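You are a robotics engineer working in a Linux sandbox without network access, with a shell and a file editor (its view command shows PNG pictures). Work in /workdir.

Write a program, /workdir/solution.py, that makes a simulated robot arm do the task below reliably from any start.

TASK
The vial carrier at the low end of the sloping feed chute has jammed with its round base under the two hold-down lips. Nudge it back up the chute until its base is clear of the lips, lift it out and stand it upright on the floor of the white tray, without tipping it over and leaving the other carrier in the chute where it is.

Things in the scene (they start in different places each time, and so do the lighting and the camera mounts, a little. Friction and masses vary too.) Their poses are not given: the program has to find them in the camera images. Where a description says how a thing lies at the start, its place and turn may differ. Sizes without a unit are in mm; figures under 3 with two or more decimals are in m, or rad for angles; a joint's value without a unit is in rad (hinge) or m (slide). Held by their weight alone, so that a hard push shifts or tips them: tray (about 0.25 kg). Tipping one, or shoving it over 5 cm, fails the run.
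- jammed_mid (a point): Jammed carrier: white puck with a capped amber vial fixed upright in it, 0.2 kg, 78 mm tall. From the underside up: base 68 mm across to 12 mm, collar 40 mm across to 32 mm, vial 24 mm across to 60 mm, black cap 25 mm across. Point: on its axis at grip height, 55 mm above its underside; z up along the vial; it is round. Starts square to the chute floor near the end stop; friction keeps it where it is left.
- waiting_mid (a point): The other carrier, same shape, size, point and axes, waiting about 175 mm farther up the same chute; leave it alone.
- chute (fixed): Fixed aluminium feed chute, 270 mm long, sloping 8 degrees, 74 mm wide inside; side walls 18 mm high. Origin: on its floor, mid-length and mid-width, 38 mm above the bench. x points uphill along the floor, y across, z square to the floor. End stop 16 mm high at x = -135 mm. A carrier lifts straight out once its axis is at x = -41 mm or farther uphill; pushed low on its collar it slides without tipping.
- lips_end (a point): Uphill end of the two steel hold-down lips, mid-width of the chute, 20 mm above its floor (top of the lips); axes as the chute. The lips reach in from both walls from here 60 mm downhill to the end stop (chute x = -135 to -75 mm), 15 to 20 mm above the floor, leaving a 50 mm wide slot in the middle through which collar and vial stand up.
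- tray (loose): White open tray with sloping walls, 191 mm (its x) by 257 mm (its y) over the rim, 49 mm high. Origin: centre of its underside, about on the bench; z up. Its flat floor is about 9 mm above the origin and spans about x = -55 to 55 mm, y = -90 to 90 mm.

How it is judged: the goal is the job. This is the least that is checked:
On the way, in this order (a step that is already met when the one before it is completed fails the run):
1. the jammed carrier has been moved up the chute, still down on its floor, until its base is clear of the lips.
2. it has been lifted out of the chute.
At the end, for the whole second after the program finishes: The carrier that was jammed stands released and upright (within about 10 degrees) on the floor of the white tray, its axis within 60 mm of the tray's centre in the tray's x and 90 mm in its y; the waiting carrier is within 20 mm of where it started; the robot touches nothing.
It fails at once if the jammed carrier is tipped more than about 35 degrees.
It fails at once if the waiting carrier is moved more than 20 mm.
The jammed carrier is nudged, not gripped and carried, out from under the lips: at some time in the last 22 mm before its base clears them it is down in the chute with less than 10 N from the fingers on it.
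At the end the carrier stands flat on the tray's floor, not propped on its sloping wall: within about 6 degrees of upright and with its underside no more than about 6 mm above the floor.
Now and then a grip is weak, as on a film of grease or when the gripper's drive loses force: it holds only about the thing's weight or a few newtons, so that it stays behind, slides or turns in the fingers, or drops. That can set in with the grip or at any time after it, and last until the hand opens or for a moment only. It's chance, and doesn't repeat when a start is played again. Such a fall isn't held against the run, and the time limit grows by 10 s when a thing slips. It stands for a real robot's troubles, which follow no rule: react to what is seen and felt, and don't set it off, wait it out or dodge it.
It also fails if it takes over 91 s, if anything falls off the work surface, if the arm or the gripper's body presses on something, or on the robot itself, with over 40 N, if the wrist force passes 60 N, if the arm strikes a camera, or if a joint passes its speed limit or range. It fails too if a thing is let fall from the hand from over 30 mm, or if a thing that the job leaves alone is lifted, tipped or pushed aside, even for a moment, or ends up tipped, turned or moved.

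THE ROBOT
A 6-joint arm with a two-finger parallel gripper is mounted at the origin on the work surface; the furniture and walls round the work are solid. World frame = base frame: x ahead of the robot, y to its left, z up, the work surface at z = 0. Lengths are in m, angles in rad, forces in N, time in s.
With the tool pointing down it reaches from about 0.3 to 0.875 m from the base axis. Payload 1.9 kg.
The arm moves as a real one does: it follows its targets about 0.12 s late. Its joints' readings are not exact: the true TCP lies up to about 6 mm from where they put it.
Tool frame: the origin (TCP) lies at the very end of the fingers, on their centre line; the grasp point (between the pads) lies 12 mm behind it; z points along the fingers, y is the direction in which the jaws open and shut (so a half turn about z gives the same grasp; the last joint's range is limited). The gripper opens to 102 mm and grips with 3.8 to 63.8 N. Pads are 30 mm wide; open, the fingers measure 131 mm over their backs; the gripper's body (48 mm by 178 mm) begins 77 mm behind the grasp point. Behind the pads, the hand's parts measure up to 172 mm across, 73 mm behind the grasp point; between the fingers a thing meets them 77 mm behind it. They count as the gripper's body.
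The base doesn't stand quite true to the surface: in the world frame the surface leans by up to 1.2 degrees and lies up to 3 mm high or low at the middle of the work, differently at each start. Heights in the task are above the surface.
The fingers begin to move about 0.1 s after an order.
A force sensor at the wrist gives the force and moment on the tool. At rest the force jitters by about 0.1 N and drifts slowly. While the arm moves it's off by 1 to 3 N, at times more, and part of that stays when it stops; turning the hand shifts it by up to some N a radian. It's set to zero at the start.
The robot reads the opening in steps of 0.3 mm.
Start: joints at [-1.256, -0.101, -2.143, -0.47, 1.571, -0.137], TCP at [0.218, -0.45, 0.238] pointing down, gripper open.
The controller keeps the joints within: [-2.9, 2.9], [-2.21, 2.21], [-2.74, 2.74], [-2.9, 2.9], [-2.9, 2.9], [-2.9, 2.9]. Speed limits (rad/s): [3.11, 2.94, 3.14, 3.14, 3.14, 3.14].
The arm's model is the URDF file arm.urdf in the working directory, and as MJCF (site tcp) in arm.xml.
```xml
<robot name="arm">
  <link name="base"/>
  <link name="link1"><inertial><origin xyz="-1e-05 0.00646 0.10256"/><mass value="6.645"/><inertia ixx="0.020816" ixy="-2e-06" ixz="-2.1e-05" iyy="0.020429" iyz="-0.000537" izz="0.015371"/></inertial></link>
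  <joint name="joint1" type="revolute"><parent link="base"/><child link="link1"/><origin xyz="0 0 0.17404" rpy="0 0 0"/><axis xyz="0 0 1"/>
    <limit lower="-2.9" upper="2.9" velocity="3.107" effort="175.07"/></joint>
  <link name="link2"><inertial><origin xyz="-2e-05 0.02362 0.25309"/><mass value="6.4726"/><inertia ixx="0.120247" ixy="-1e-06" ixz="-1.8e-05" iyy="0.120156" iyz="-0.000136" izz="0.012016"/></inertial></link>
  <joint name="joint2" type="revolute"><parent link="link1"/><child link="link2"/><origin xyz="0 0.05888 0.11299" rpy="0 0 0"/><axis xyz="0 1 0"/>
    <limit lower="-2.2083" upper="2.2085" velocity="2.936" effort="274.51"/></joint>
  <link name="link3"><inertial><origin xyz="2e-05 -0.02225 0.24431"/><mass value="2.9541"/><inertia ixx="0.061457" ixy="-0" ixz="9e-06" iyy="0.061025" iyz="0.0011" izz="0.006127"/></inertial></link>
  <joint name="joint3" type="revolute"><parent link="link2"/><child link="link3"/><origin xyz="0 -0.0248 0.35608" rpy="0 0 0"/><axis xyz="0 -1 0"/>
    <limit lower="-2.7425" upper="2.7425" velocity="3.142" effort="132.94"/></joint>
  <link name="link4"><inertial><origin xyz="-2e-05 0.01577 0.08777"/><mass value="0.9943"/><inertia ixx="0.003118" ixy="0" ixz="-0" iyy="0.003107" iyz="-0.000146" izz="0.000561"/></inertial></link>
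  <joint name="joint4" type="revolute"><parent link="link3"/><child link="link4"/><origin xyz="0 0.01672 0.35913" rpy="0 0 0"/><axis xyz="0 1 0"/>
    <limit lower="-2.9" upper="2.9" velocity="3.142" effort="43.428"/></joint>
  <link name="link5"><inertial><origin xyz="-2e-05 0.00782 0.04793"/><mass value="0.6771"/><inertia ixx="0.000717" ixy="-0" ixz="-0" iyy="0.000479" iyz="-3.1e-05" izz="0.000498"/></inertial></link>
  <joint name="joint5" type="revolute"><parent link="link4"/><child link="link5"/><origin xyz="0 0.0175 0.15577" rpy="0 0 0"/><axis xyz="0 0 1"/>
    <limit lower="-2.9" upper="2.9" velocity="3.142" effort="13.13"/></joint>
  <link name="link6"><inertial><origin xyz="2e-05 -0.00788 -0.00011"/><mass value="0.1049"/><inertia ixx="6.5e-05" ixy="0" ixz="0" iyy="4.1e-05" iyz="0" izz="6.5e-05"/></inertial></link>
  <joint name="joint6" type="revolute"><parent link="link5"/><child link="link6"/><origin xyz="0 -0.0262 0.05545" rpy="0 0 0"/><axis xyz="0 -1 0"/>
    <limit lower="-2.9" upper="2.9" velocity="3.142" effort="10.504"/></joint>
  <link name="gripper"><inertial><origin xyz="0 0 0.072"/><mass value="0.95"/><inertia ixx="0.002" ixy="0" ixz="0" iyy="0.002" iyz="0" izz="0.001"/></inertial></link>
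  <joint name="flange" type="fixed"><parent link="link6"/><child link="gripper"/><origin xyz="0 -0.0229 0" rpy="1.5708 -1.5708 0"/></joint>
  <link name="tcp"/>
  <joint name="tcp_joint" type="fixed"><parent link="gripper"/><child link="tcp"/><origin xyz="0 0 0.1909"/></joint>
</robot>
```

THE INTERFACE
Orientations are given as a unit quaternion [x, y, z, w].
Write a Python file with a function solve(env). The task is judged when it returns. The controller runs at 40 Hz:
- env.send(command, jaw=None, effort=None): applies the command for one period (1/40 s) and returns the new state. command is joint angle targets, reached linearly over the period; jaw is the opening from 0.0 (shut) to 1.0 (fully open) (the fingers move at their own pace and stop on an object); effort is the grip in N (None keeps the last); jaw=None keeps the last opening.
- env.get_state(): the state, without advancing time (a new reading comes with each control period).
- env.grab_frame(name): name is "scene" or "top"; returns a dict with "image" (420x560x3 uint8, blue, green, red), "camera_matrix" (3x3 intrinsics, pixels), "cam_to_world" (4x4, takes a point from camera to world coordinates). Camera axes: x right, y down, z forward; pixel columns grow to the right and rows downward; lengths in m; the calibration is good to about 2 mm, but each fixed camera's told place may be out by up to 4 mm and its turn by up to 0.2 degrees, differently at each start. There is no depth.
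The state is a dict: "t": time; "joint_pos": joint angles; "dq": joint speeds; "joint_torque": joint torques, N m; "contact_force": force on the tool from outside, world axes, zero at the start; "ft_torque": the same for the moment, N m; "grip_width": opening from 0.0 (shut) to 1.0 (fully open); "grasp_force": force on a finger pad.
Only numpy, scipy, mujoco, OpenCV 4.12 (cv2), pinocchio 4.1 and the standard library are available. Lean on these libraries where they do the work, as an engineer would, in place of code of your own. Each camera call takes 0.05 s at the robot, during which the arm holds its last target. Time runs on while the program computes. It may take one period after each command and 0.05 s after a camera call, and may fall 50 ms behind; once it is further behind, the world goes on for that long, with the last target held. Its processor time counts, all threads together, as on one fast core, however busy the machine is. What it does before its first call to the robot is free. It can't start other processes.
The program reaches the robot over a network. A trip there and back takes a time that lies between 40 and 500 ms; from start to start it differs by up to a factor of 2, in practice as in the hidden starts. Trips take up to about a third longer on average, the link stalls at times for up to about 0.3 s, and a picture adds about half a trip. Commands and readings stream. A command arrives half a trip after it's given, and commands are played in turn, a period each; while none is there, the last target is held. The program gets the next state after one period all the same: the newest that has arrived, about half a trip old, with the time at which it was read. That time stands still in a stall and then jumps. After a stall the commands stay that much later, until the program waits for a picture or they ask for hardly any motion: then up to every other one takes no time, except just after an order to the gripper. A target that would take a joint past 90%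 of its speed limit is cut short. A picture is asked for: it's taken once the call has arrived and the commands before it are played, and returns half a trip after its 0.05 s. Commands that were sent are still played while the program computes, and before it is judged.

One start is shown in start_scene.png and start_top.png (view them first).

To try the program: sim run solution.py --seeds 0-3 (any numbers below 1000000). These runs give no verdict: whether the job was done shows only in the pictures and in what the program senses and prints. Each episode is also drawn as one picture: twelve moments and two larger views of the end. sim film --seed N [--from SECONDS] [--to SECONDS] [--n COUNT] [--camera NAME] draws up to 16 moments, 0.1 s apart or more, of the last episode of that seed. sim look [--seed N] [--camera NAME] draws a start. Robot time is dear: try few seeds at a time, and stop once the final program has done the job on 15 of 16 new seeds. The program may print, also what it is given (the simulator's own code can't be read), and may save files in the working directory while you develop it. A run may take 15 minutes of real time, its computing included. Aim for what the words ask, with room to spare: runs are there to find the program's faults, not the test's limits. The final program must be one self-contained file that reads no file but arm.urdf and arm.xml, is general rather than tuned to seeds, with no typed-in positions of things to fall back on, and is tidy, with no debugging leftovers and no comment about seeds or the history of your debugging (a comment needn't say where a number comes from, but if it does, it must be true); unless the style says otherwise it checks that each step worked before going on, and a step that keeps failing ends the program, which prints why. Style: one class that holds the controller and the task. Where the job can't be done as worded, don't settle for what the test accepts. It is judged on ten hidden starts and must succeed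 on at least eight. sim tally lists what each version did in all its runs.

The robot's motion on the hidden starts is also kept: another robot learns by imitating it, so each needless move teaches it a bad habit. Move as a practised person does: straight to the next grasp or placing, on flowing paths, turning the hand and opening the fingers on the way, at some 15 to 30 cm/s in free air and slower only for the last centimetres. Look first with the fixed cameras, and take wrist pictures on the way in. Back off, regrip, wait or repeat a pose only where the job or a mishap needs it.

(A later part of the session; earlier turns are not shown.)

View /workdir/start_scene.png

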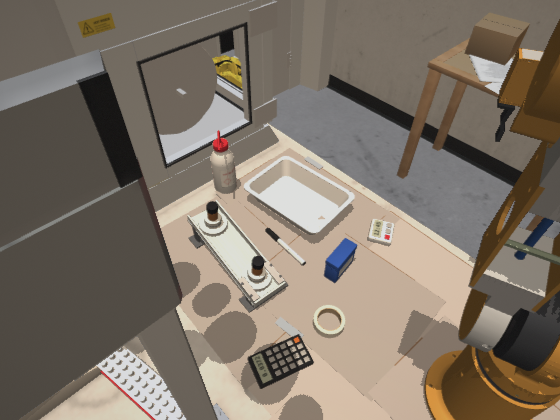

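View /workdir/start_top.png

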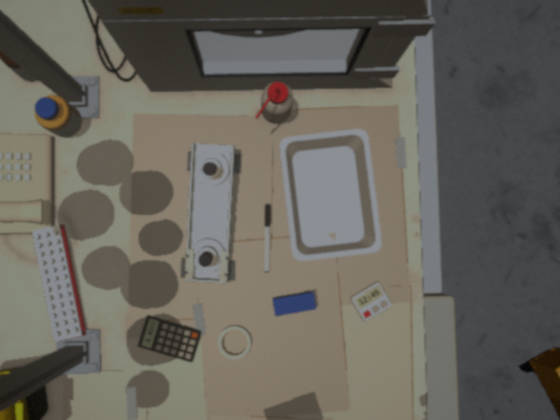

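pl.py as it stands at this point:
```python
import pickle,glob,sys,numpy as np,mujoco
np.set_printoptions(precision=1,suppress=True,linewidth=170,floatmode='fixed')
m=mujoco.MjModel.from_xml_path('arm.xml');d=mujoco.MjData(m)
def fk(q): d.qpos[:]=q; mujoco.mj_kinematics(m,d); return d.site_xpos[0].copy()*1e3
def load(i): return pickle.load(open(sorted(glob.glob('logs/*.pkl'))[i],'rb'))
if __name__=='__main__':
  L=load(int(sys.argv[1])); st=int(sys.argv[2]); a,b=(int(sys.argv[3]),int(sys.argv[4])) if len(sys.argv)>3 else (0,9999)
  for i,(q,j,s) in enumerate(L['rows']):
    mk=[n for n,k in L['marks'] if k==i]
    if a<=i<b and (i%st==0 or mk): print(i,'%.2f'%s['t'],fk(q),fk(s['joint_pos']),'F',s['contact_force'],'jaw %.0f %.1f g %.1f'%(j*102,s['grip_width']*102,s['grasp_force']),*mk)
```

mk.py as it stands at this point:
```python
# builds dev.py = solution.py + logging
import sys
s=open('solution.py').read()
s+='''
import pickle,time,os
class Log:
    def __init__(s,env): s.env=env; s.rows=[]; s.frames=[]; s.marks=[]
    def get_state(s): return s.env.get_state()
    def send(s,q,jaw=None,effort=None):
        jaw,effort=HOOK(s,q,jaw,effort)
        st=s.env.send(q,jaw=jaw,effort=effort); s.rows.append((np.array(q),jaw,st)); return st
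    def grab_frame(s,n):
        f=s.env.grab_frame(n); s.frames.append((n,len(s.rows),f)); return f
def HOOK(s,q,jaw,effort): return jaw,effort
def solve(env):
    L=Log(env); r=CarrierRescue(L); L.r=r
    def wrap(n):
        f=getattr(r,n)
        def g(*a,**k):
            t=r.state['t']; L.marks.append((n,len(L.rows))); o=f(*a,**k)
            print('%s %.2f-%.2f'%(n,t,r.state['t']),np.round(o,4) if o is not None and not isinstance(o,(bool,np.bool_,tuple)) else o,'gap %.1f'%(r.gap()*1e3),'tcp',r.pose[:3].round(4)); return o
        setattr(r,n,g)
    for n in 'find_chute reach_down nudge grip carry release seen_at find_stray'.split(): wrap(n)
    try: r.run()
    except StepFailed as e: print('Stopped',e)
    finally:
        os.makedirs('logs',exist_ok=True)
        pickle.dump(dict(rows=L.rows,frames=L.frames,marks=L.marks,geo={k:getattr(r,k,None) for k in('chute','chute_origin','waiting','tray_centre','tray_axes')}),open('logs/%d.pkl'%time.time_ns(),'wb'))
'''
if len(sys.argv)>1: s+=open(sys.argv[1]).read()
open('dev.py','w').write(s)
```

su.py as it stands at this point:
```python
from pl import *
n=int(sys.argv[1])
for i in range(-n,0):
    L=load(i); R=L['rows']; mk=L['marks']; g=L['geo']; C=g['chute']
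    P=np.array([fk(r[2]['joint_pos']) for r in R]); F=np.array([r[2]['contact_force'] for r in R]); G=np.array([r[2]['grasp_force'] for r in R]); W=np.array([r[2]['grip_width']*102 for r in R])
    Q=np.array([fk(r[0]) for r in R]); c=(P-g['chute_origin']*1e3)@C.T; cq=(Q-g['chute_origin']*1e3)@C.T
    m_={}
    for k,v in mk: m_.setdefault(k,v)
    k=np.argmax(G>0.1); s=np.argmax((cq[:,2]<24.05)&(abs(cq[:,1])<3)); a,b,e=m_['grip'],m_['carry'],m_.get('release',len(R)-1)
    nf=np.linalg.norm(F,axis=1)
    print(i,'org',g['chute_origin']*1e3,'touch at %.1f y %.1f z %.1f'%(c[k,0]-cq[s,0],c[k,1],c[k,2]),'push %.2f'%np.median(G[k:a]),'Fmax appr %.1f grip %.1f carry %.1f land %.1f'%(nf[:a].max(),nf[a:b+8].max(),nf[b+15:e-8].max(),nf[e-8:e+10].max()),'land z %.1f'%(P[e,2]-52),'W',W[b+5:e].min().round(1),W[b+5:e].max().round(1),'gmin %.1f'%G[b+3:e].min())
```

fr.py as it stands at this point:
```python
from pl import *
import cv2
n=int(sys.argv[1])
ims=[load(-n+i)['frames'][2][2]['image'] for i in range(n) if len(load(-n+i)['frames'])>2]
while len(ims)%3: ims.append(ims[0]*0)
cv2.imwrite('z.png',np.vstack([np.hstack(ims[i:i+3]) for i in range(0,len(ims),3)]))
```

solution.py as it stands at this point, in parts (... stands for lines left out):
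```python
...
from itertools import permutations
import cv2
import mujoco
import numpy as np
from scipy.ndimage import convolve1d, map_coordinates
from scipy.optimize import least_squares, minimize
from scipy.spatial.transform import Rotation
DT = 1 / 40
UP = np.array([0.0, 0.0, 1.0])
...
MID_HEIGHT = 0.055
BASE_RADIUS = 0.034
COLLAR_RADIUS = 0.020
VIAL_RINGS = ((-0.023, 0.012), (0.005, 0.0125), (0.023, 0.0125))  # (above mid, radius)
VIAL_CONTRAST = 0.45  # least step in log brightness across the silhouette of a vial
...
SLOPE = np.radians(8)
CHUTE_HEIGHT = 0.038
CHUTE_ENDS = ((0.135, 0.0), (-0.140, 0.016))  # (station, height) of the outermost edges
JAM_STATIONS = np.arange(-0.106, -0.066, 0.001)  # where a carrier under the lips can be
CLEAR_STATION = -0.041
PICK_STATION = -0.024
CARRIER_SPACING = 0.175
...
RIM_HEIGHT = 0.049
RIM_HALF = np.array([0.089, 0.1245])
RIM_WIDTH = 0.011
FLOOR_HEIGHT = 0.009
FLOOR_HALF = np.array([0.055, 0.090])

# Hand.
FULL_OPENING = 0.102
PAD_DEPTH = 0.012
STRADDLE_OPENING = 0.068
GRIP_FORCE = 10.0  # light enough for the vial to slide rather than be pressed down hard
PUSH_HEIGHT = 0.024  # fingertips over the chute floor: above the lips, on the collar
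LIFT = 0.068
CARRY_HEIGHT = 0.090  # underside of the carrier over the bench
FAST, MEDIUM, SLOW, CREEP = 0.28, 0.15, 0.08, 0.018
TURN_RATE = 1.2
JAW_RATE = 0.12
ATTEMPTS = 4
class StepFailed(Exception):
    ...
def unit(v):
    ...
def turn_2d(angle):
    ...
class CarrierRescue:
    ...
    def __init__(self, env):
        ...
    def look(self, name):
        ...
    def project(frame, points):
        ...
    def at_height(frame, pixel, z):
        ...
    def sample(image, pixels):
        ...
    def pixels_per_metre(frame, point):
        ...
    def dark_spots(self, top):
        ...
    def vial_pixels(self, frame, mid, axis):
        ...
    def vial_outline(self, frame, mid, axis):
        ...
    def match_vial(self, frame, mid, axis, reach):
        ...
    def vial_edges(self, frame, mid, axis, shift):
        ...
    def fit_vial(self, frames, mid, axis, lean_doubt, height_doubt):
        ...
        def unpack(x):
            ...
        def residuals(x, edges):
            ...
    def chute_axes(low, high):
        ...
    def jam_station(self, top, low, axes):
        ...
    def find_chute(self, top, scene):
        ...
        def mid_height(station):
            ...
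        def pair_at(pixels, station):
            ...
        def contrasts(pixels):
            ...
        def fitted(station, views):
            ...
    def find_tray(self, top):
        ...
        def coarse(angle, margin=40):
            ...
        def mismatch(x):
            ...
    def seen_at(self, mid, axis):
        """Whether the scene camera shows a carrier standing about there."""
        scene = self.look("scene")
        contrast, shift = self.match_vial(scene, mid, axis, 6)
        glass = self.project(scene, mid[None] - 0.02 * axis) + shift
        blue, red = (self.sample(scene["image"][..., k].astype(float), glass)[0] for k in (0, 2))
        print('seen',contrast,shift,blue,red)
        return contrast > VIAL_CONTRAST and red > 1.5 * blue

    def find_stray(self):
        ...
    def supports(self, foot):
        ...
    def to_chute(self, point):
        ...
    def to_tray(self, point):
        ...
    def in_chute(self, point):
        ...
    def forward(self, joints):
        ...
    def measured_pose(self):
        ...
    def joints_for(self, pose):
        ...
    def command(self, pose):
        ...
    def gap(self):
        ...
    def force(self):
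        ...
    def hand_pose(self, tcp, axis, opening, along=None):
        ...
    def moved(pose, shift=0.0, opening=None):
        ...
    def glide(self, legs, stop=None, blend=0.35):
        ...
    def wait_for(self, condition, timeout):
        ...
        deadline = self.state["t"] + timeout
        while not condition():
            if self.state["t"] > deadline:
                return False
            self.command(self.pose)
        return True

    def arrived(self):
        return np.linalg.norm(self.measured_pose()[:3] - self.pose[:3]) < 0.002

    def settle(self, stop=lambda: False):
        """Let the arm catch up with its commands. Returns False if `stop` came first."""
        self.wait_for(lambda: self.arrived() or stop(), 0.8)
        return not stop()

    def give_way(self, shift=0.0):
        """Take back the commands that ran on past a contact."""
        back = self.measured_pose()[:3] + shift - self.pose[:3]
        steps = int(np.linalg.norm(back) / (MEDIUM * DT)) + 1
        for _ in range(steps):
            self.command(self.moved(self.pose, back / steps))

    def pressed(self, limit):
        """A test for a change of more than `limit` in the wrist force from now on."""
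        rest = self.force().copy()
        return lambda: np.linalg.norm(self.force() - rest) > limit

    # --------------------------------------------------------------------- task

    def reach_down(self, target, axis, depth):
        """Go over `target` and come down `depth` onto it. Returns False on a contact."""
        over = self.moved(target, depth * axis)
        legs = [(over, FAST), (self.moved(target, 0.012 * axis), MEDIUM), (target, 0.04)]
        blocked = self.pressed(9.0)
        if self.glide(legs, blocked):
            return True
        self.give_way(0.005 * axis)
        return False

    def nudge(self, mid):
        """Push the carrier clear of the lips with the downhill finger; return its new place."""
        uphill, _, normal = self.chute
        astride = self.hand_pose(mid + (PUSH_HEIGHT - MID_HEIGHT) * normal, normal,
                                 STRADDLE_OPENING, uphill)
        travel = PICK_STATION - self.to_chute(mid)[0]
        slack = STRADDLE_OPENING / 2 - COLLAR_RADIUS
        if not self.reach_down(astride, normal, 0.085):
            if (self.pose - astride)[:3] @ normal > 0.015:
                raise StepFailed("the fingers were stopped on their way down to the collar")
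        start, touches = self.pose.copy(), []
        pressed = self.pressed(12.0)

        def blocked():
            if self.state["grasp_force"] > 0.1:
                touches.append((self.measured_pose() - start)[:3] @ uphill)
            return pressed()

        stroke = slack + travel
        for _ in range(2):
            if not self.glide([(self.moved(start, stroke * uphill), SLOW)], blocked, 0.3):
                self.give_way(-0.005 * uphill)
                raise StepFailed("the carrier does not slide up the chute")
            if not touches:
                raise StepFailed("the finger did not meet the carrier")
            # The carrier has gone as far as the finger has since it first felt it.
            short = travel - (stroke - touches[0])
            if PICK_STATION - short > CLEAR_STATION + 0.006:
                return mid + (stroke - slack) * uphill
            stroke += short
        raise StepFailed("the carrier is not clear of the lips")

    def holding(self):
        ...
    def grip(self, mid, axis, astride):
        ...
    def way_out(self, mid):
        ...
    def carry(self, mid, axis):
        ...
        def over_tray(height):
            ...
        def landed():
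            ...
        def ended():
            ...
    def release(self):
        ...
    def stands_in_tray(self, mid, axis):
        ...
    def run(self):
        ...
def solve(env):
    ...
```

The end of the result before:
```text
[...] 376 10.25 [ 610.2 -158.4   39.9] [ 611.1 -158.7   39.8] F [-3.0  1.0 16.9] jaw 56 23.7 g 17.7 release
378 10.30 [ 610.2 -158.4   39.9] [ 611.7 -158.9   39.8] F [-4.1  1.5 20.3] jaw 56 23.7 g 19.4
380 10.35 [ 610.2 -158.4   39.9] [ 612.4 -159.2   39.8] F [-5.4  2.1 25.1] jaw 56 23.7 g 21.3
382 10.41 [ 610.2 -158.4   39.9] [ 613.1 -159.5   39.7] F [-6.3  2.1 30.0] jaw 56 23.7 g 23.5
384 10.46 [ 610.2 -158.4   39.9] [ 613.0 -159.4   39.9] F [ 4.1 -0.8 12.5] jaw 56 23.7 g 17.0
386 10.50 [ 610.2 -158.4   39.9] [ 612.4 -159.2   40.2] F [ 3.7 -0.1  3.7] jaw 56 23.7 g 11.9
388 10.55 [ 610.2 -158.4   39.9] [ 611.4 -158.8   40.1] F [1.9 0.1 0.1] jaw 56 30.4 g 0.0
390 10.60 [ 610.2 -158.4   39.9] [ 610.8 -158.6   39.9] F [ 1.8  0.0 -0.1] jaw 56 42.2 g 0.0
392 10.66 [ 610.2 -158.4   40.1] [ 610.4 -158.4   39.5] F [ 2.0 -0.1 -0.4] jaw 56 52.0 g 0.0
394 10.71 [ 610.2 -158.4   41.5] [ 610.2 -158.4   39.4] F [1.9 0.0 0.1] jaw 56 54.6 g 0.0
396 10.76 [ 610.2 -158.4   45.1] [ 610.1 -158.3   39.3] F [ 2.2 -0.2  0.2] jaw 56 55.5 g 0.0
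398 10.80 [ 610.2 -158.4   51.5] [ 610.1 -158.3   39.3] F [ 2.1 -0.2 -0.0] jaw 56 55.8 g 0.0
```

```bash
cd /workdir; python3 pl.py -1 3 205 330; python3 pl.py -3 2 335 365
```

```text
207 6.03 [548.4 104.8  76.7] [551.9 104.1  74.7] F [ 0.7 -0.1 -0.0] jaw 25 55.8 g 0.0
210 6.11 [548.4 104.8  76.7] [550.0 104.8  78.5] F [0.8 0.1 0.2] jaw 20 49.4 g 0.0
213 6.17 [548.4 104.8  76.7] [549.5 105.0  78.8] F [ 1.2 -0.1 -0.0] jaw 20 42.5 g 0.0
216 6.23 [548.4 104.8  76.7] [549.0 105.0  78.1] F [ 0.7  0.1 -0.2] jaw 0 35.6 g 0.0
219 6.33 [548.4 104.8  76.7] [548.5 104.9  76.8] F [-0.3 -0.0  0.7] jaw 0 24.9 g 0.8
221 6.38 [548.4 104.8  76.7] [548.5 104.9  76.7] F [-2.1  0.2  7.4] jaw 0 23.7 g 10.0 carry
222 6.41 [548.4 104.8  76.7] [548.4 104.9  76.7] F [-2.0  0.2  7.3] jaw 0 23.7 g 10.0
225 6.47 [548.3 104.8  77.3] [548.4 104.9  76.7] F [-2.0  0.2  7.2] jaw 0 23.7 g 10.0
228 6.56 [547.9 104.9  79.9] [548.4 104.9  76.6] F [ 1.1 -0.4 -0.3] jaw 0 23.7 g 10.0
231 6.62 [547.2 105.0  85.3] [548.4 104.9  76.5] F [1.0 0.1 0.5] jaw 0 23.7 g 10.0
234 6.69 [546.1 105.2  93.4] [548.3 104.9  76.5] F [1.5 0.3 0.9] jaw 0 23.7 g 10.0
237 6.78 [544.7 105.4 103.5] [547.4 104.8  76.8] F [ 1.0  0.0 -1.8] jaw 0 23.7 g 10.0
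240 6.85 [543.1 105.6 114.6] [546.2 104.7  78.9] F [ 1.6  0.5 -3.4] jaw 0 23.7 g 10.7
243 6.92 [541.6 105.8 125.7] [545.5 104.8  84.8] F [ 1.0  0.3 -3.2] jaw 0 23.7 g 10.7
246 7.01 [540.8 103.9 135.6] [544.6 105.0  94.7] F [ 1.6  0.3 -2.4] jaw 0 23.7 g 10.7
249 7.08 [542.3  95.1 141.5] [543.7 105.3 104.4] F [ 0.6 -0.1 -2.2] jaw 0 23.7 g 10.7
252 7.15 [546.5  78.5 142.8] [542.6 105.5 116.1] F [ 0.0  0.4 -1.6] jaw 0 23.7 g 10.7
255 7.23 [551.8  58.5 142.1] [541.1 105.4 128.6] F [ 0.9  0.6 -1.4] jaw 0 23.7 g 10.7
258 7.31 [557.3  38.3 141.2] [540.7 102.5 137.8] F [-0.1  1.7 -1.2] jaw 0 23.7 g 10.7
261 7.37 [562.7  18.0 140.4] [542.5  95.6 142.7] F [ 1.0  2.0 -0.5] jaw 0 23.7 g 10.7
264 7.46 [568.2  -2.3 139.5] [547.7  75.9 144.8] F [ 1.7 -0.1 -1.1] jaw 0 23.7 g 10.6
267 7.52 [573.6 -22.5 138.7] [551.7  60.2 144.1] F [ 1.1  0.7 -1.3] jaw 0 23.7 g 10.6
270 7.60 [579.0 -42.8 137.8] [557.5  36.8 142.3] F [ 1.3 -0.2 -2.3] jaw 0 23.7 g 10.6
273 7.67 [584.5 -63.1 137.0] [562.8  16.2 141.1] F [ 0.9  0.3 -2.5] jaw 0 23.7 g 10.6
276 7.76 [589.9 -83.3 136.1] [568.9  -6.5 140.0] F [ 1.9  0.8 -2.3] jaw 0 23.7 g 10.6
279 7.83 [ 595.3 -103.6  135.3] [573.7 -24.5 139.3] F [ 1.5 -0.3 -2.4] jaw 0 23.7 g 10.6
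282 7.90 [ 600.8 -123.8  134.4] [579.2 -44.7 138.5] F [ 3.1  0.6 -1.9] jaw 0 23.7 g 10.6
285 7.98 [ 605.7 -142.2  132.6] [585.3 -67.2 137.6] F [ 1.8  0.3 -2.2] jaw 0 23.7 g 10.6
288 8.06 [ 608.9 -154.0  127.4] [590.8 -87.4 136.8] F [ 2.8  0.8 -1.7] jaw 0 23.7 g 10.6
291 8.13 [ 609.9 -158.0  118.2] [ 596.3 -107.6  135.9] F [ 2.6  0.1 -1.7] jaw 0 23.7 g 10.6
294 8.21 [ 610.0 -158.3  107.1] [ 601.8 -127.2  134.9] F [ 2.1 -0.4 -1.8] jaw 0 23.7 g 10.6
297 8.26 [ 610.0 -158.3   95.9] [ 605.1 -139.1  133.7] F [ 3.3  0.1 -1.3] jaw 0 23.7 g 10.7
300 8.34 [ 610.0 -158.3   84.6] [ 608.7 -152.9  128.2] F [ 2.6 -0.8 -1.0] jaw 0 23.7 g 10.8
303 8.43 [ 610.0 -158.3   74.3] [ 609.5 -157.8  117.6] F [ 2.4 -1.0 -3.2] jaw 0 23.7 g 10.6
306 8.50 [ 610.0 -158.3   67.0] [ 609.9 -158.3  106.8] F [ 1.9  0.3 -1.5] jaw 0 23.7 g 10.6
309 8.58 [ 610.0 -158.3   63.5] [ 609.8 -158.3   94.3] F [ 2.9  1.0 -1.6] jaw 0 23.7 g 10.7
312 8.65 [ 610.0 -158.3   62.0] [ 609.7 -158.2   84.2] F [ 2.8  0.6 -2.2] jaw 0 23.7 g 10.8
315 8.72 [ 610.0 -158.3   60.6] [ 609.2 -158.1   73.9] F [ 3.4  0.0 -2.8] jaw 0 23.7 g 10.8
318 8.80 [ 610.0 -158.3   59.3] [ 608.9 -157.9   66.3] F [ 2.5  0.6 -2.6] jaw 0 23.7 g 10.8
321 8.88 [ 610.0 -158.3   57.9] [ 609.1 -158.0   62.7] F [ 2.0  0.1 -2.0] jaw 0 23.7 g 10.8
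324 8.95 [ 610.0 -158.3   56.6] [ 609.8 -158.3   62.1] F [ 1.9  0.2 -1.6] jaw 0 23.7 g 10.8
327 9.03 [ 610.0 -158.3   55.2] [ 610.3 -158.5   61.6] F [ 2.0 -0.1 -1.8] jaw 0 23.7 g 10.8
336 8.87 [ 573.6 -198.6   50.4] [ 573.8 -198.7   55.9] F [-0.0 -0.7 -2.6] jaw 0 24.3 g 9.9
338 8.91 [ 573.6 -198.6   49.5] [ 573.8 -198.7   55.0] F [ 0.2 -0.7 -2.6] jaw 0 24.3 g 9.9
340 8.97 [ 573.6 -198.6   48.6] [ 573.7 -198.7   53.8] F [ 0.8 -0.7 -2.6] jaw 0 24.3 g 9.9
342 9.02 [ 573.6 -198.6   47.7] [ 573.7 -198.7   52.9] F [ 0.6 -0.6 -2.5] jaw 0 24.3 g 9.9
344 9.06 [ 573.6 -198.6   46.8] [ 573.7 -198.7   52.1] F [ 0.4 -0.3 -2.5] jaw 0 24.3 g 9.9
346 9.11 [ 573.6 -198.6   45.9] [ 573.7 -198.7   51.2] F [ 0.5 -0.3 -2.5] jaw 0 24.3 g 9.9
348 9.17 [ 573.6 -198.6   45.0] [ 573.7 -198.7   50.1] F [ 0.5 -0.5 -2.0] jaw 0 24.3 g 9.9
350 9.22 [ 573.6 -198.6   44.1] [ 573.6 -198.6   49.2] F [ 0.1 -0.4 -2.3] jaw 0 24.3 g 9.9
352 9.27 [ 573.6 -198.6   43.2] [ 573.7 -198.7   48.4] F [ 0.6 -1.0  0.8] jaw 0 24.0 g 9.9
354 9.32 [ 573.8 -198.7   45.5] [ 574.2 -199.0   48.1] F [-3.5 -0.1 10.6] jaw 0 24.0 g 9.9
356 9.37 [ 573.9 -198.9   48.2] [ 574.7 -199.3   48.1] F [-5.2  1.0 15.1] jaw 56 24.0 g 9.9 release
358 9.42 [ 573.9 -198.9   48.2] [ 575.2 -199.6   48.0] F [-6.3  1.0 17.9] jaw 56 24.0 g 9.9
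360 9.47 [ 573.9 -198.9   48.2] [ 575.7 -199.9   47.8] F [-6.4  0.5 20.1] jaw 56 24.0 g 9.9
362 9.52 [ 573.9 -198.9   48.2] [ 576.0 -200.0   47.4] F [-6.3  0.5 20.7] jaw 56 24.0 g 10.0
364 9.57 [ 573.9 -198.9   48.2] [ 575.8 -199.9   47.4] F [ 1.4 -1.1  9.5] jaw 56 24.0 g 10.0
```

```bash
cd /workdir; cat > ov.py <<'E'
from pl import *
import cv2
from solution import CarrierRescue as C
n=int(sys.argv[1]); T=[]
for i in range(-n,0):
    L=load(i); nm,k,f=L['frames'][2]; q=L['rows'][k-1][0]; p=fk(q)/1e3; R=d.site_xmat[0].reshape(3,3)
    c=C.project(f,p).astype(int); S=7
    im=cv2.resize(f['image'][c[1]-35:c[1]+50,c[0]-30:c[0]+30],None,fx=S,fy=S,interpolation=cv2.INTER_NEAREST)
    im=(255*(im/255)**.6).astype(np.uint8)
    for s in(-1,1):
        P=np.array([p+R@[a,s*.028,b] for a,b in[(-.015,0),(.015,0),(.015,-.024),(-.015,-.024)]])
        cv2.polylines(im,[((C.project(f,P)-c+[30.5,35.5])*S).astype(np.int32)],True,(0,255,0))
    for h in(.078,.06,.032):
        a=np.linspace(0,6.28,20); P=np.c_[p[0]+.0125*np.cos(a),p[1]+.0125*np.sin(a),0*a+p[2]-.095-.043+h]
        cv2.polylines(im,[((C.project(f,P)-c+[30.5,35.5])*S).astype(np.int32)],True,(0,0,255))
    T.append(im)
while len(T)%4: T.append(T[0]*0)
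cv2.imwrite('z.png',np.vstack([np.hstack(T[i:i+4]) for i in range(0,len(T),4)]))
E
python3 ov.py 3
```

View /workdir/z.png

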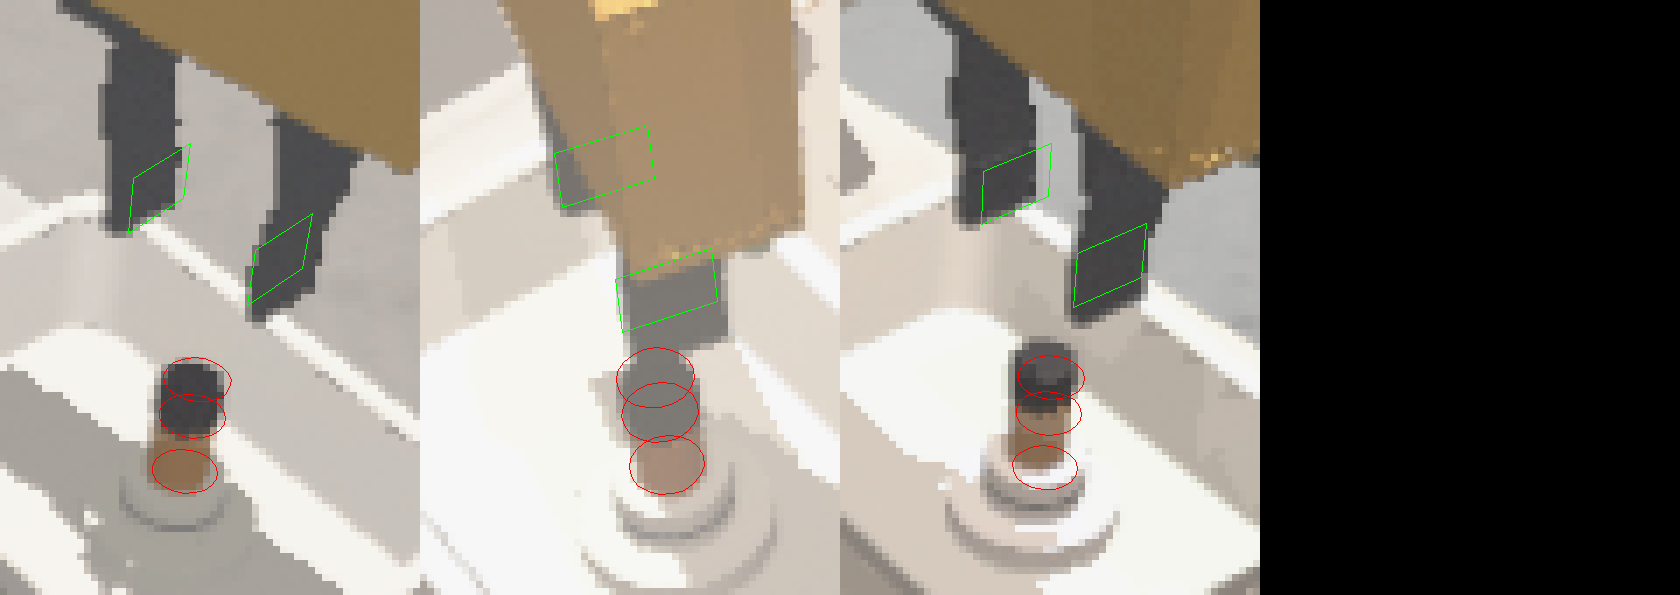

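```bash
cd /workdir; python3 - <<'E'
s=open('solution.py').read()
def rep(a,b):
    global s
    assert s.count(a)==1,a
    s=s.replace(a,b)
rep("        print('seen',contrast,shift,blue,red)\n","")
rep("red > 1.5 * blue","red > 1.25 * blue")
a=s.index("    def give_way"); b=s.index("def solve")
s=s[:a]+'''    def give_way(self, shift=0.0, most=np.inf):
        """Take back the commands that ran on past a contact, by no more than `most`."""
        back = self.measured_pose()[:3] + shift - self.pose[:3]
        back *= min(1.0, most / (np.linalg.norm(back) + 1e-9))
        steps = int(np.linalg.norm(back) / (MEDIUM * DT)) + 1
        for _ in range(steps):
            self.command(self.moved(self.pose, back / steps))

    def pressed(self):
        """A test for a firm contact: a change in the wrist force from what it is now."""
        rest = self.force().copy()
        return lambda: np.linalg.norm(self.force() - rest) > CONTACT_FORCE

    # --------------------------------------------------------------------- task

    def way_down(self, target, axis, depth):
        """Legs that go over `target` and come down `depth` onto it."""
        return [(self.moved(target, depth * axis), FAST),
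                (self.moved(target, 0.012 * axis), MEDIUM), (target, 0.04)]

    def nudge(self, mid):
        """Push the carrier clear of the lips with the downhill finger; return its new place."""
        uphill, _, normal = self.chute
        astride = self.hand_pose(mid + (PUSH_HEIGHT - MID_HEIGHT) * normal, normal,
                                 STRADDLE_OPENING, uphill)
        slack = STRADDLE_OPENING / 2 - COLLAR_RADIUS
        travel = PICK_STATION - self.to_chute(mid)[0]
        pressed = self.pressed()
        touched, free_run = False, 0.0

        def blocked():
            nonlocal touched, free_run
            touched = touched or self.state["grasp_force"] > 0.1
            if not touched:
                free_run = (self.measured_pose() - astride)[:3] @ uphill
            return pressed()

        stroke, legs = slack + travel, self.way_down(astride, normal, 0.085)
        for _ in range(3):
            if not self.glide(legs + [(self.moved(astride, stroke * uphill), SLOW)], blocked):
                # Fingertips that have met the end stop or a lip go on a little higher.
                self.give_way(0.005 * normal)
                self.settle()
                height = (self.pose - astride)[:3] @ normal
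                if height < 0.012:
                    astride, legs = self.moved(astride, height * normal), []
                continue
            if not touched:
                raise StepFailed("the finger did not meet the carrier")
            # The carrier has gone as far as the finger has since it first felt it.
            short = travel - (stroke - free_run)
            if PICK_STATION - short > CLEAR_STATION + 0.006:
                return mid + (stroke - slack) * uphill
            stroke, legs = stroke + short, []
        raise StepFailed("the carrier cannot be pushed clear of the lips")

    def holding(self):
        return 0.018 < self.gap() < 0.031

    def grip(self, mid, axis, astride):
        """Close on the vial, from astride it or from afar. Returns whether it is held."""
        around = self.hand_pose(mid - PAD_DEPTH * axis, axis, 0.054, self.chute[0])
        legs = [(around, SLOW)] if astride else self.way_down(around, axis, 0.1)
        pressed = self.pressed()
        if not self.glide(legs + [(self.moved(around, opening=0.020), SLOW)],
                          lambda: pressed() and not self.holding(), 0.2 if astride else 0.35):
            print("The fingers were stopped on their way to the vial.")
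            self.give_way(0.005 * axis)
            return False
        self.command(self.moved(self.pose, opening=0.0))
        self.wait_for(lambda: self.gap() < 0.015 or (
            self.holding() and self.state["grasp_force"] > 0.5 * GRIP_FORCE), 1.2)
        if not self.holding():
            print("The fingers did not close on the vial.")
        return self.holding()

    def way_out(self, mid):
        """The shift that takes a carrier on the bench out from under the tray's rim."""
        local = self.to_tray(mid)
        outside = np.abs(local) - RIM_HALF
        side = outside.argmax()
        room = BASE_RADIUS + 0.008 - outside[side]
        if self.in_chute(mid) or outside[side] < 0 or room < 0:
            return np.zeros(3)
        return np.r_[self.tray_axes[:, side] * np.sign(local[side]) * room, 0.004]

    def carry(self, mid, axis):
        """Take the held carrier to the tray and down onto its floor. Returns whether it landed."""
        lengthwise = self.tray_axes[:, 1] * np.sign(self.tray_axes[:, 1] @ self.tray_centre)
        spot = self.tray_centre - 0.02 * lengthwise  # a little on the robot's side of the centre
        start = self.pose.copy()
        down = self.hand_pose(np.r_[spot, FLOOR_HEIGHT + MID_HEIGHT - PAD_DEPTH], UP, 0.0)
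        shift = self.way_out(mid)
        lift = max(LIFT, CARRY_HEIGHT + MID_HEIGHT - mid[2])
        legs = [(self.moved(start, shift), SLOW)] if shift.any() else []
        legs += [(self.moved(start, shift + 0.012 * axis), SLOW),
                 (self.moved(start, shift + lift * axis), MEDIUM),
                 (self.moved(down, (CARRY_HEIGHT - FLOOR_HEIGHT) * UP), FAST),
                 (self.moved(down, 0.013 * UP), MEDIUM),
                 (self.moved(down, -0.026 * UP), CREEP)]
        forces, lifted, outcome = [], False, None

        def ended():
            nonlocal lifted, outcome
            tcp = self.measured_pose()[:3]
            lifted = lifted or (tcp - start[:3]) @ axis > 0.03
            forces.append(self.force()[2])
            to_go = tcp[2] - down[2] if lifted and np.linalg.norm(tcp[:2] - spot) < 0.01 else np.inf
            if outcome is not None:
                return True
            if not self.holding():
                outcome = "slipped out of the fingers"
            elif not lifted and forces[-1] < -CONTACT_FORCE:
                outcome = "caught on something"
            # While the hand creeps the sensor is quiet enough to feel the weight being taken.
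            elif (to_go < 0.008 and forces[-1] - np.median(forces[-12:]) > 2.2
                  or to_go < 0.018 and forces[-1] - np.median(forces) > 6.0):
                outcome = "landed"
            return outcome is not None

        if self.glide(legs, ended) and not self.wait_for(ended, 0.8):
            raise StepFailed("the tray's floor was not felt")
        if outcome != "landed":
            print(f"The carrier {outcome}.")
        if self.holding():
            self.give_way(most=0.004 if outcome == "landed" else np.inf)
        return outcome == "landed"

    def release(self, mid):
        """Open the fingers and draw them up clear of a carrier at `mid`."""
        self.command(self.moved(self.pose, opening=0.056))
        if not self.wait_for(lambda: self.gap() > 0.032, 1.5):
            raise StepFailed("the fingers do not open")
        self.glide([(self.moved(self.pose, max(mid[2] + 0.09 - self.pose[2], 0) * UP), 0.2)])

    def stands_in_tray(self, mid, axis):
        return axis[2] > 0.999 and np.all(np.abs(self.to_tray(mid)) < FLOOR_HALF - 0.025)

    def run(self):
        top, scene = self.look("top"), self.look("scene")
        mid, axis = self.find_chute(top, scene), self.chute[2]
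        self.find_tray(top)
        for _ in range(ATTEMPTS):
            jammed = self.in_chute(mid) and self.to_chute(mid)[0] < CLEAR_STATION + 0.006
            if jammed:
                mid = self.nudge(mid)
            if self.grip(mid, axis, astride=jammed) and self.carry(mid, axis):
                mid, axis = np.r_[self.pose[:2], FLOOR_HEIGHT + MID_HEIGHT], UP
            self.release(mid)
            if not self.seen_at(mid, axis):
                mid, axis = self.find_stray()
            if self.stands_in_tray(mid, axis):
                print("The carrier stands in the tray.")
                return
        raise StepFailed(f"the carrier is not in the tray after {ATTEMPTS} attempts")


'''+s[b:]
a=s.index("    def arrived"); b=s.index("    def give_way")
s=s[:a]+'''    def settle(self):
        """Let the arm catch up with its commands."""
        self.wait_for(lambda: np.linalg.norm((self.measured_pose() - self.pose)[:3]) < 0.002, 0.8)

'''+s[b:]
rep("PUSH_HEIGHT = 0.024","CONTACT_FORCE = 12.0\nPUSH_HEIGHT = 0.024")
open('solution.py','w').write(s)
t=open('mk.py').read().replace("reach_down ",""); open('mk.py','w').write(t)
E
python3 mk.py; sim run dev.py --seeds 6-11 | grep -vE "find_chute|drawn"; python3 su.py 6; python3 fr.py 6
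```

View /workdir/z.png

```text
seed 6: ran (13.2 s, 0.14 s of it while the program computed)
  peaks (forces smoothed over 0.04 s; joint_speed as a share of its limit): {'wrist_N': 19.89, 'joint_speed': 0.33}
  printed:
    nudge 0.00-5.06 [0.5283 0.1934 0.0876] gap 67.9 tcp [0.5464 0.1911 0.0588]
    grip 5.06-6.13 True gap 23.7 tcp [0.53   0.1932 0.0757]
    carry 6.13-10.08 True gap 24.0 tcp [ 0.5798 -0.1875  0.0444]
    release 10.08-11.51 None gap 56.1 tcp [ 0.5798 -0.1875  0.154 ]
    seen_at 11.51-11.51 True gap 56.1 tcp [ 0.5798 -0.1875  0.154 ]
    The carrier stands in the tray.
seed 7: ran (13.04 s, 0.12 s of it while the program computed)
  peaks (forces smoothed over 0.04 s; joint_speed as a share of its limit): {'wrist_N': 23.23, 'joint_speed': 0.32}
  printed:
    nudge 0.00-5.07 [0.5729 0.1458 0.0878] gap 67.9 tcp [0.5907 0.1423 0.059 ]
    grip 5.07-6.11 True gap 23.7 tcp [0.5745 0.1455 0.0759]
    carry 6.11-9.86 True gap 23.7 tcp [ 0.5866 -0.154   0.0425]
    release 9.86-11.16 None gap 56.1 tcp [ 0.5866 -0.154   0.154 ]
    seen_at 11.16-11.16 True gap 56.1 tcp [ 0.5866 -0.154   0.154 ]
    The carrier stands in the tray.
seed 8: ran (12.37 s, 0.15 s of it while the program computed)
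  peaks (forces smoothed over 0.04 s; joint_speed as a share of its limit): {'wrist_N': 20.92, 'joint_speed': 0.23}
  printed:
    nudge 0.00-4.32 [ 0.5782 -0.1418  0.0888] gap 67.9 tcp [ 0.596  -0.1382  0.06  ]
    grip 4.32-5.44 True gap 24.0 tcp [ 0.5799 -0.1414  0.0769]
    carry 5.44-9.16 True gap 24.0 tcp [0.5509 0.2037 0.0459]
    release 9.16-10.57 None gap 56.1 tcp [0.5509 0.2037 0.154 ]
    seen_at 10.57-10.57 True gap 56.1 tcp [0.5509 0.2037 0.154 ]
    The carrier stands in the tray.
seed 9: ran (12.37 s, 0.13 s of it while the program computed)
  peaks (forces smoothed over 0.04 s; joint_speed as a share of its limit): {'wrist_N': 16.06, 'joint_speed': 0.28}
  printed:
    nudge 0.00-5.03 [0.5321 0.1699 0.0864] gap 67.9 tcp [0.5499 0.1733 0.0576]
    grip 5.03-5.96 True gap 23.7 tcp [0.5337 0.1702 0.0745]
    carry 5.96-9.61 True gap 24.0 tcp [ 0.6197 -0.1947  0.0495]
    release 9.61-10.78 None gap 56.1 tcp [ 0.6197 -0.1947  0.154 ]
    seen_at 10.78-10.78 True gap 56.1 tcp [ 0.6197 -0.1947  0.154 ]
    The carrier stands in the tray.
seed 10: ran (12.24 s, 0.15 s of it while the program computed)
  peaks (forces smoothed over 0.04 s; joint_speed as a share of its limit): {'wrist_N': 17.16, 'joint_speed': 0.32}
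  printed:
    nudge 0.00-4.21 [ 0.5919 -0.1692  0.0886] gap 67.9 tcp [ 0.6095 -0.1736  0.0599]
    grip 4.21-5.41 True gap 24.0 tcp [ 0.5935 -0.1696  0.0768]
    carry 5.41-8.94 True gap 23.7 tcp [0.5442 0.1465 0.0475]
    release 8.94-10.37 None gap 56.1 tcp [0.5442 0.1465 0.154 ]
    seen_at 10.37-10.37 True gap 56.1 tcp [0.5442 0.1465 0.154 ]
    The carrier stands in the tray.
seed 11: ran (12.16 s, 0.15 s of it while the program computed)
  peaks (forces smoothed over 0.04 s; joint_speed as a share of its limit): {'wrist_N': 22.34, 'joint_speed': 0.34}
  printed:
    nudge 0.00-4.25 [ 0.5725 -0.1303  0.0872] gap 67.9 tcp [ 0.5897 -0.1362  0.0584]
    grip 4.25-5.32 True gap 24.0 tcp [ 0.5741 -0.1308  0.0753]
    carry 5.32-9.10 True gap 24.0 tcp [0.4602 0.1719 0.0431]
    release 9.10-10.45 None gap 56.1 tcp [0.4602 0.1719 0.154 ]
    seen_at 10.45-10.45 True gap 56.1 tcp [0.4602 0.1719 0.154 ]
    The carrier stands in the tray.
6 run
-6 org [603.7 139.7  36.7] touch at 9.1 y 0.2 z 24.9 push 0.62 Fmax appr 3.7 grip 5.5 carry 4.2 land 23.6 land z -7.6 W 23.7 23.7 gmin 10.0
-5 org [559.5 189.4  36.5] touch at 4.4 y 0.3 z 24.8 push 0.53 Fmax appr 4.0 grip 6.5 carry 6.2 land 20.0 land z -5.1 W 23.7 24.0 gmin 10.0
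-4 org [562.9 175.8  35.3] touch at 6.4 y 0.2 z 25.0 push 0.57 Fmax appr 2.9 grip 7.3 carry 4.6 land 17.8 land z -2.5 W 23.7 24.0 gmin 10.0
-3 org [ 609.0 -135.5   37.6] touch at 5.7 y -0.7 z 25.2 push 0.45 Fmax appr 3.6 grip 5.1 carry 5.0 land 22.0 land z -2.5 W 23.7 24.0 gmin 11.8
-2 org [ 602.2 -140.5   36.0] touch at 12.5 y 0.0 z 24.9 push 0.49 Fmax appr 4.5 grip 5.3 carry 5.1 land 23.2 land z -6.5 W 24.0 24.0 gmin 9.9
-1 org [ 622.4 -176.9   37.5] touch at 8.5 y -0.1 z 25.0 push 0.48 Fmax appr 3.6 grip 2.2 carry 3.8 land 2.6 land z -0.4 W 23.7 24.0 gmin 10.0
```

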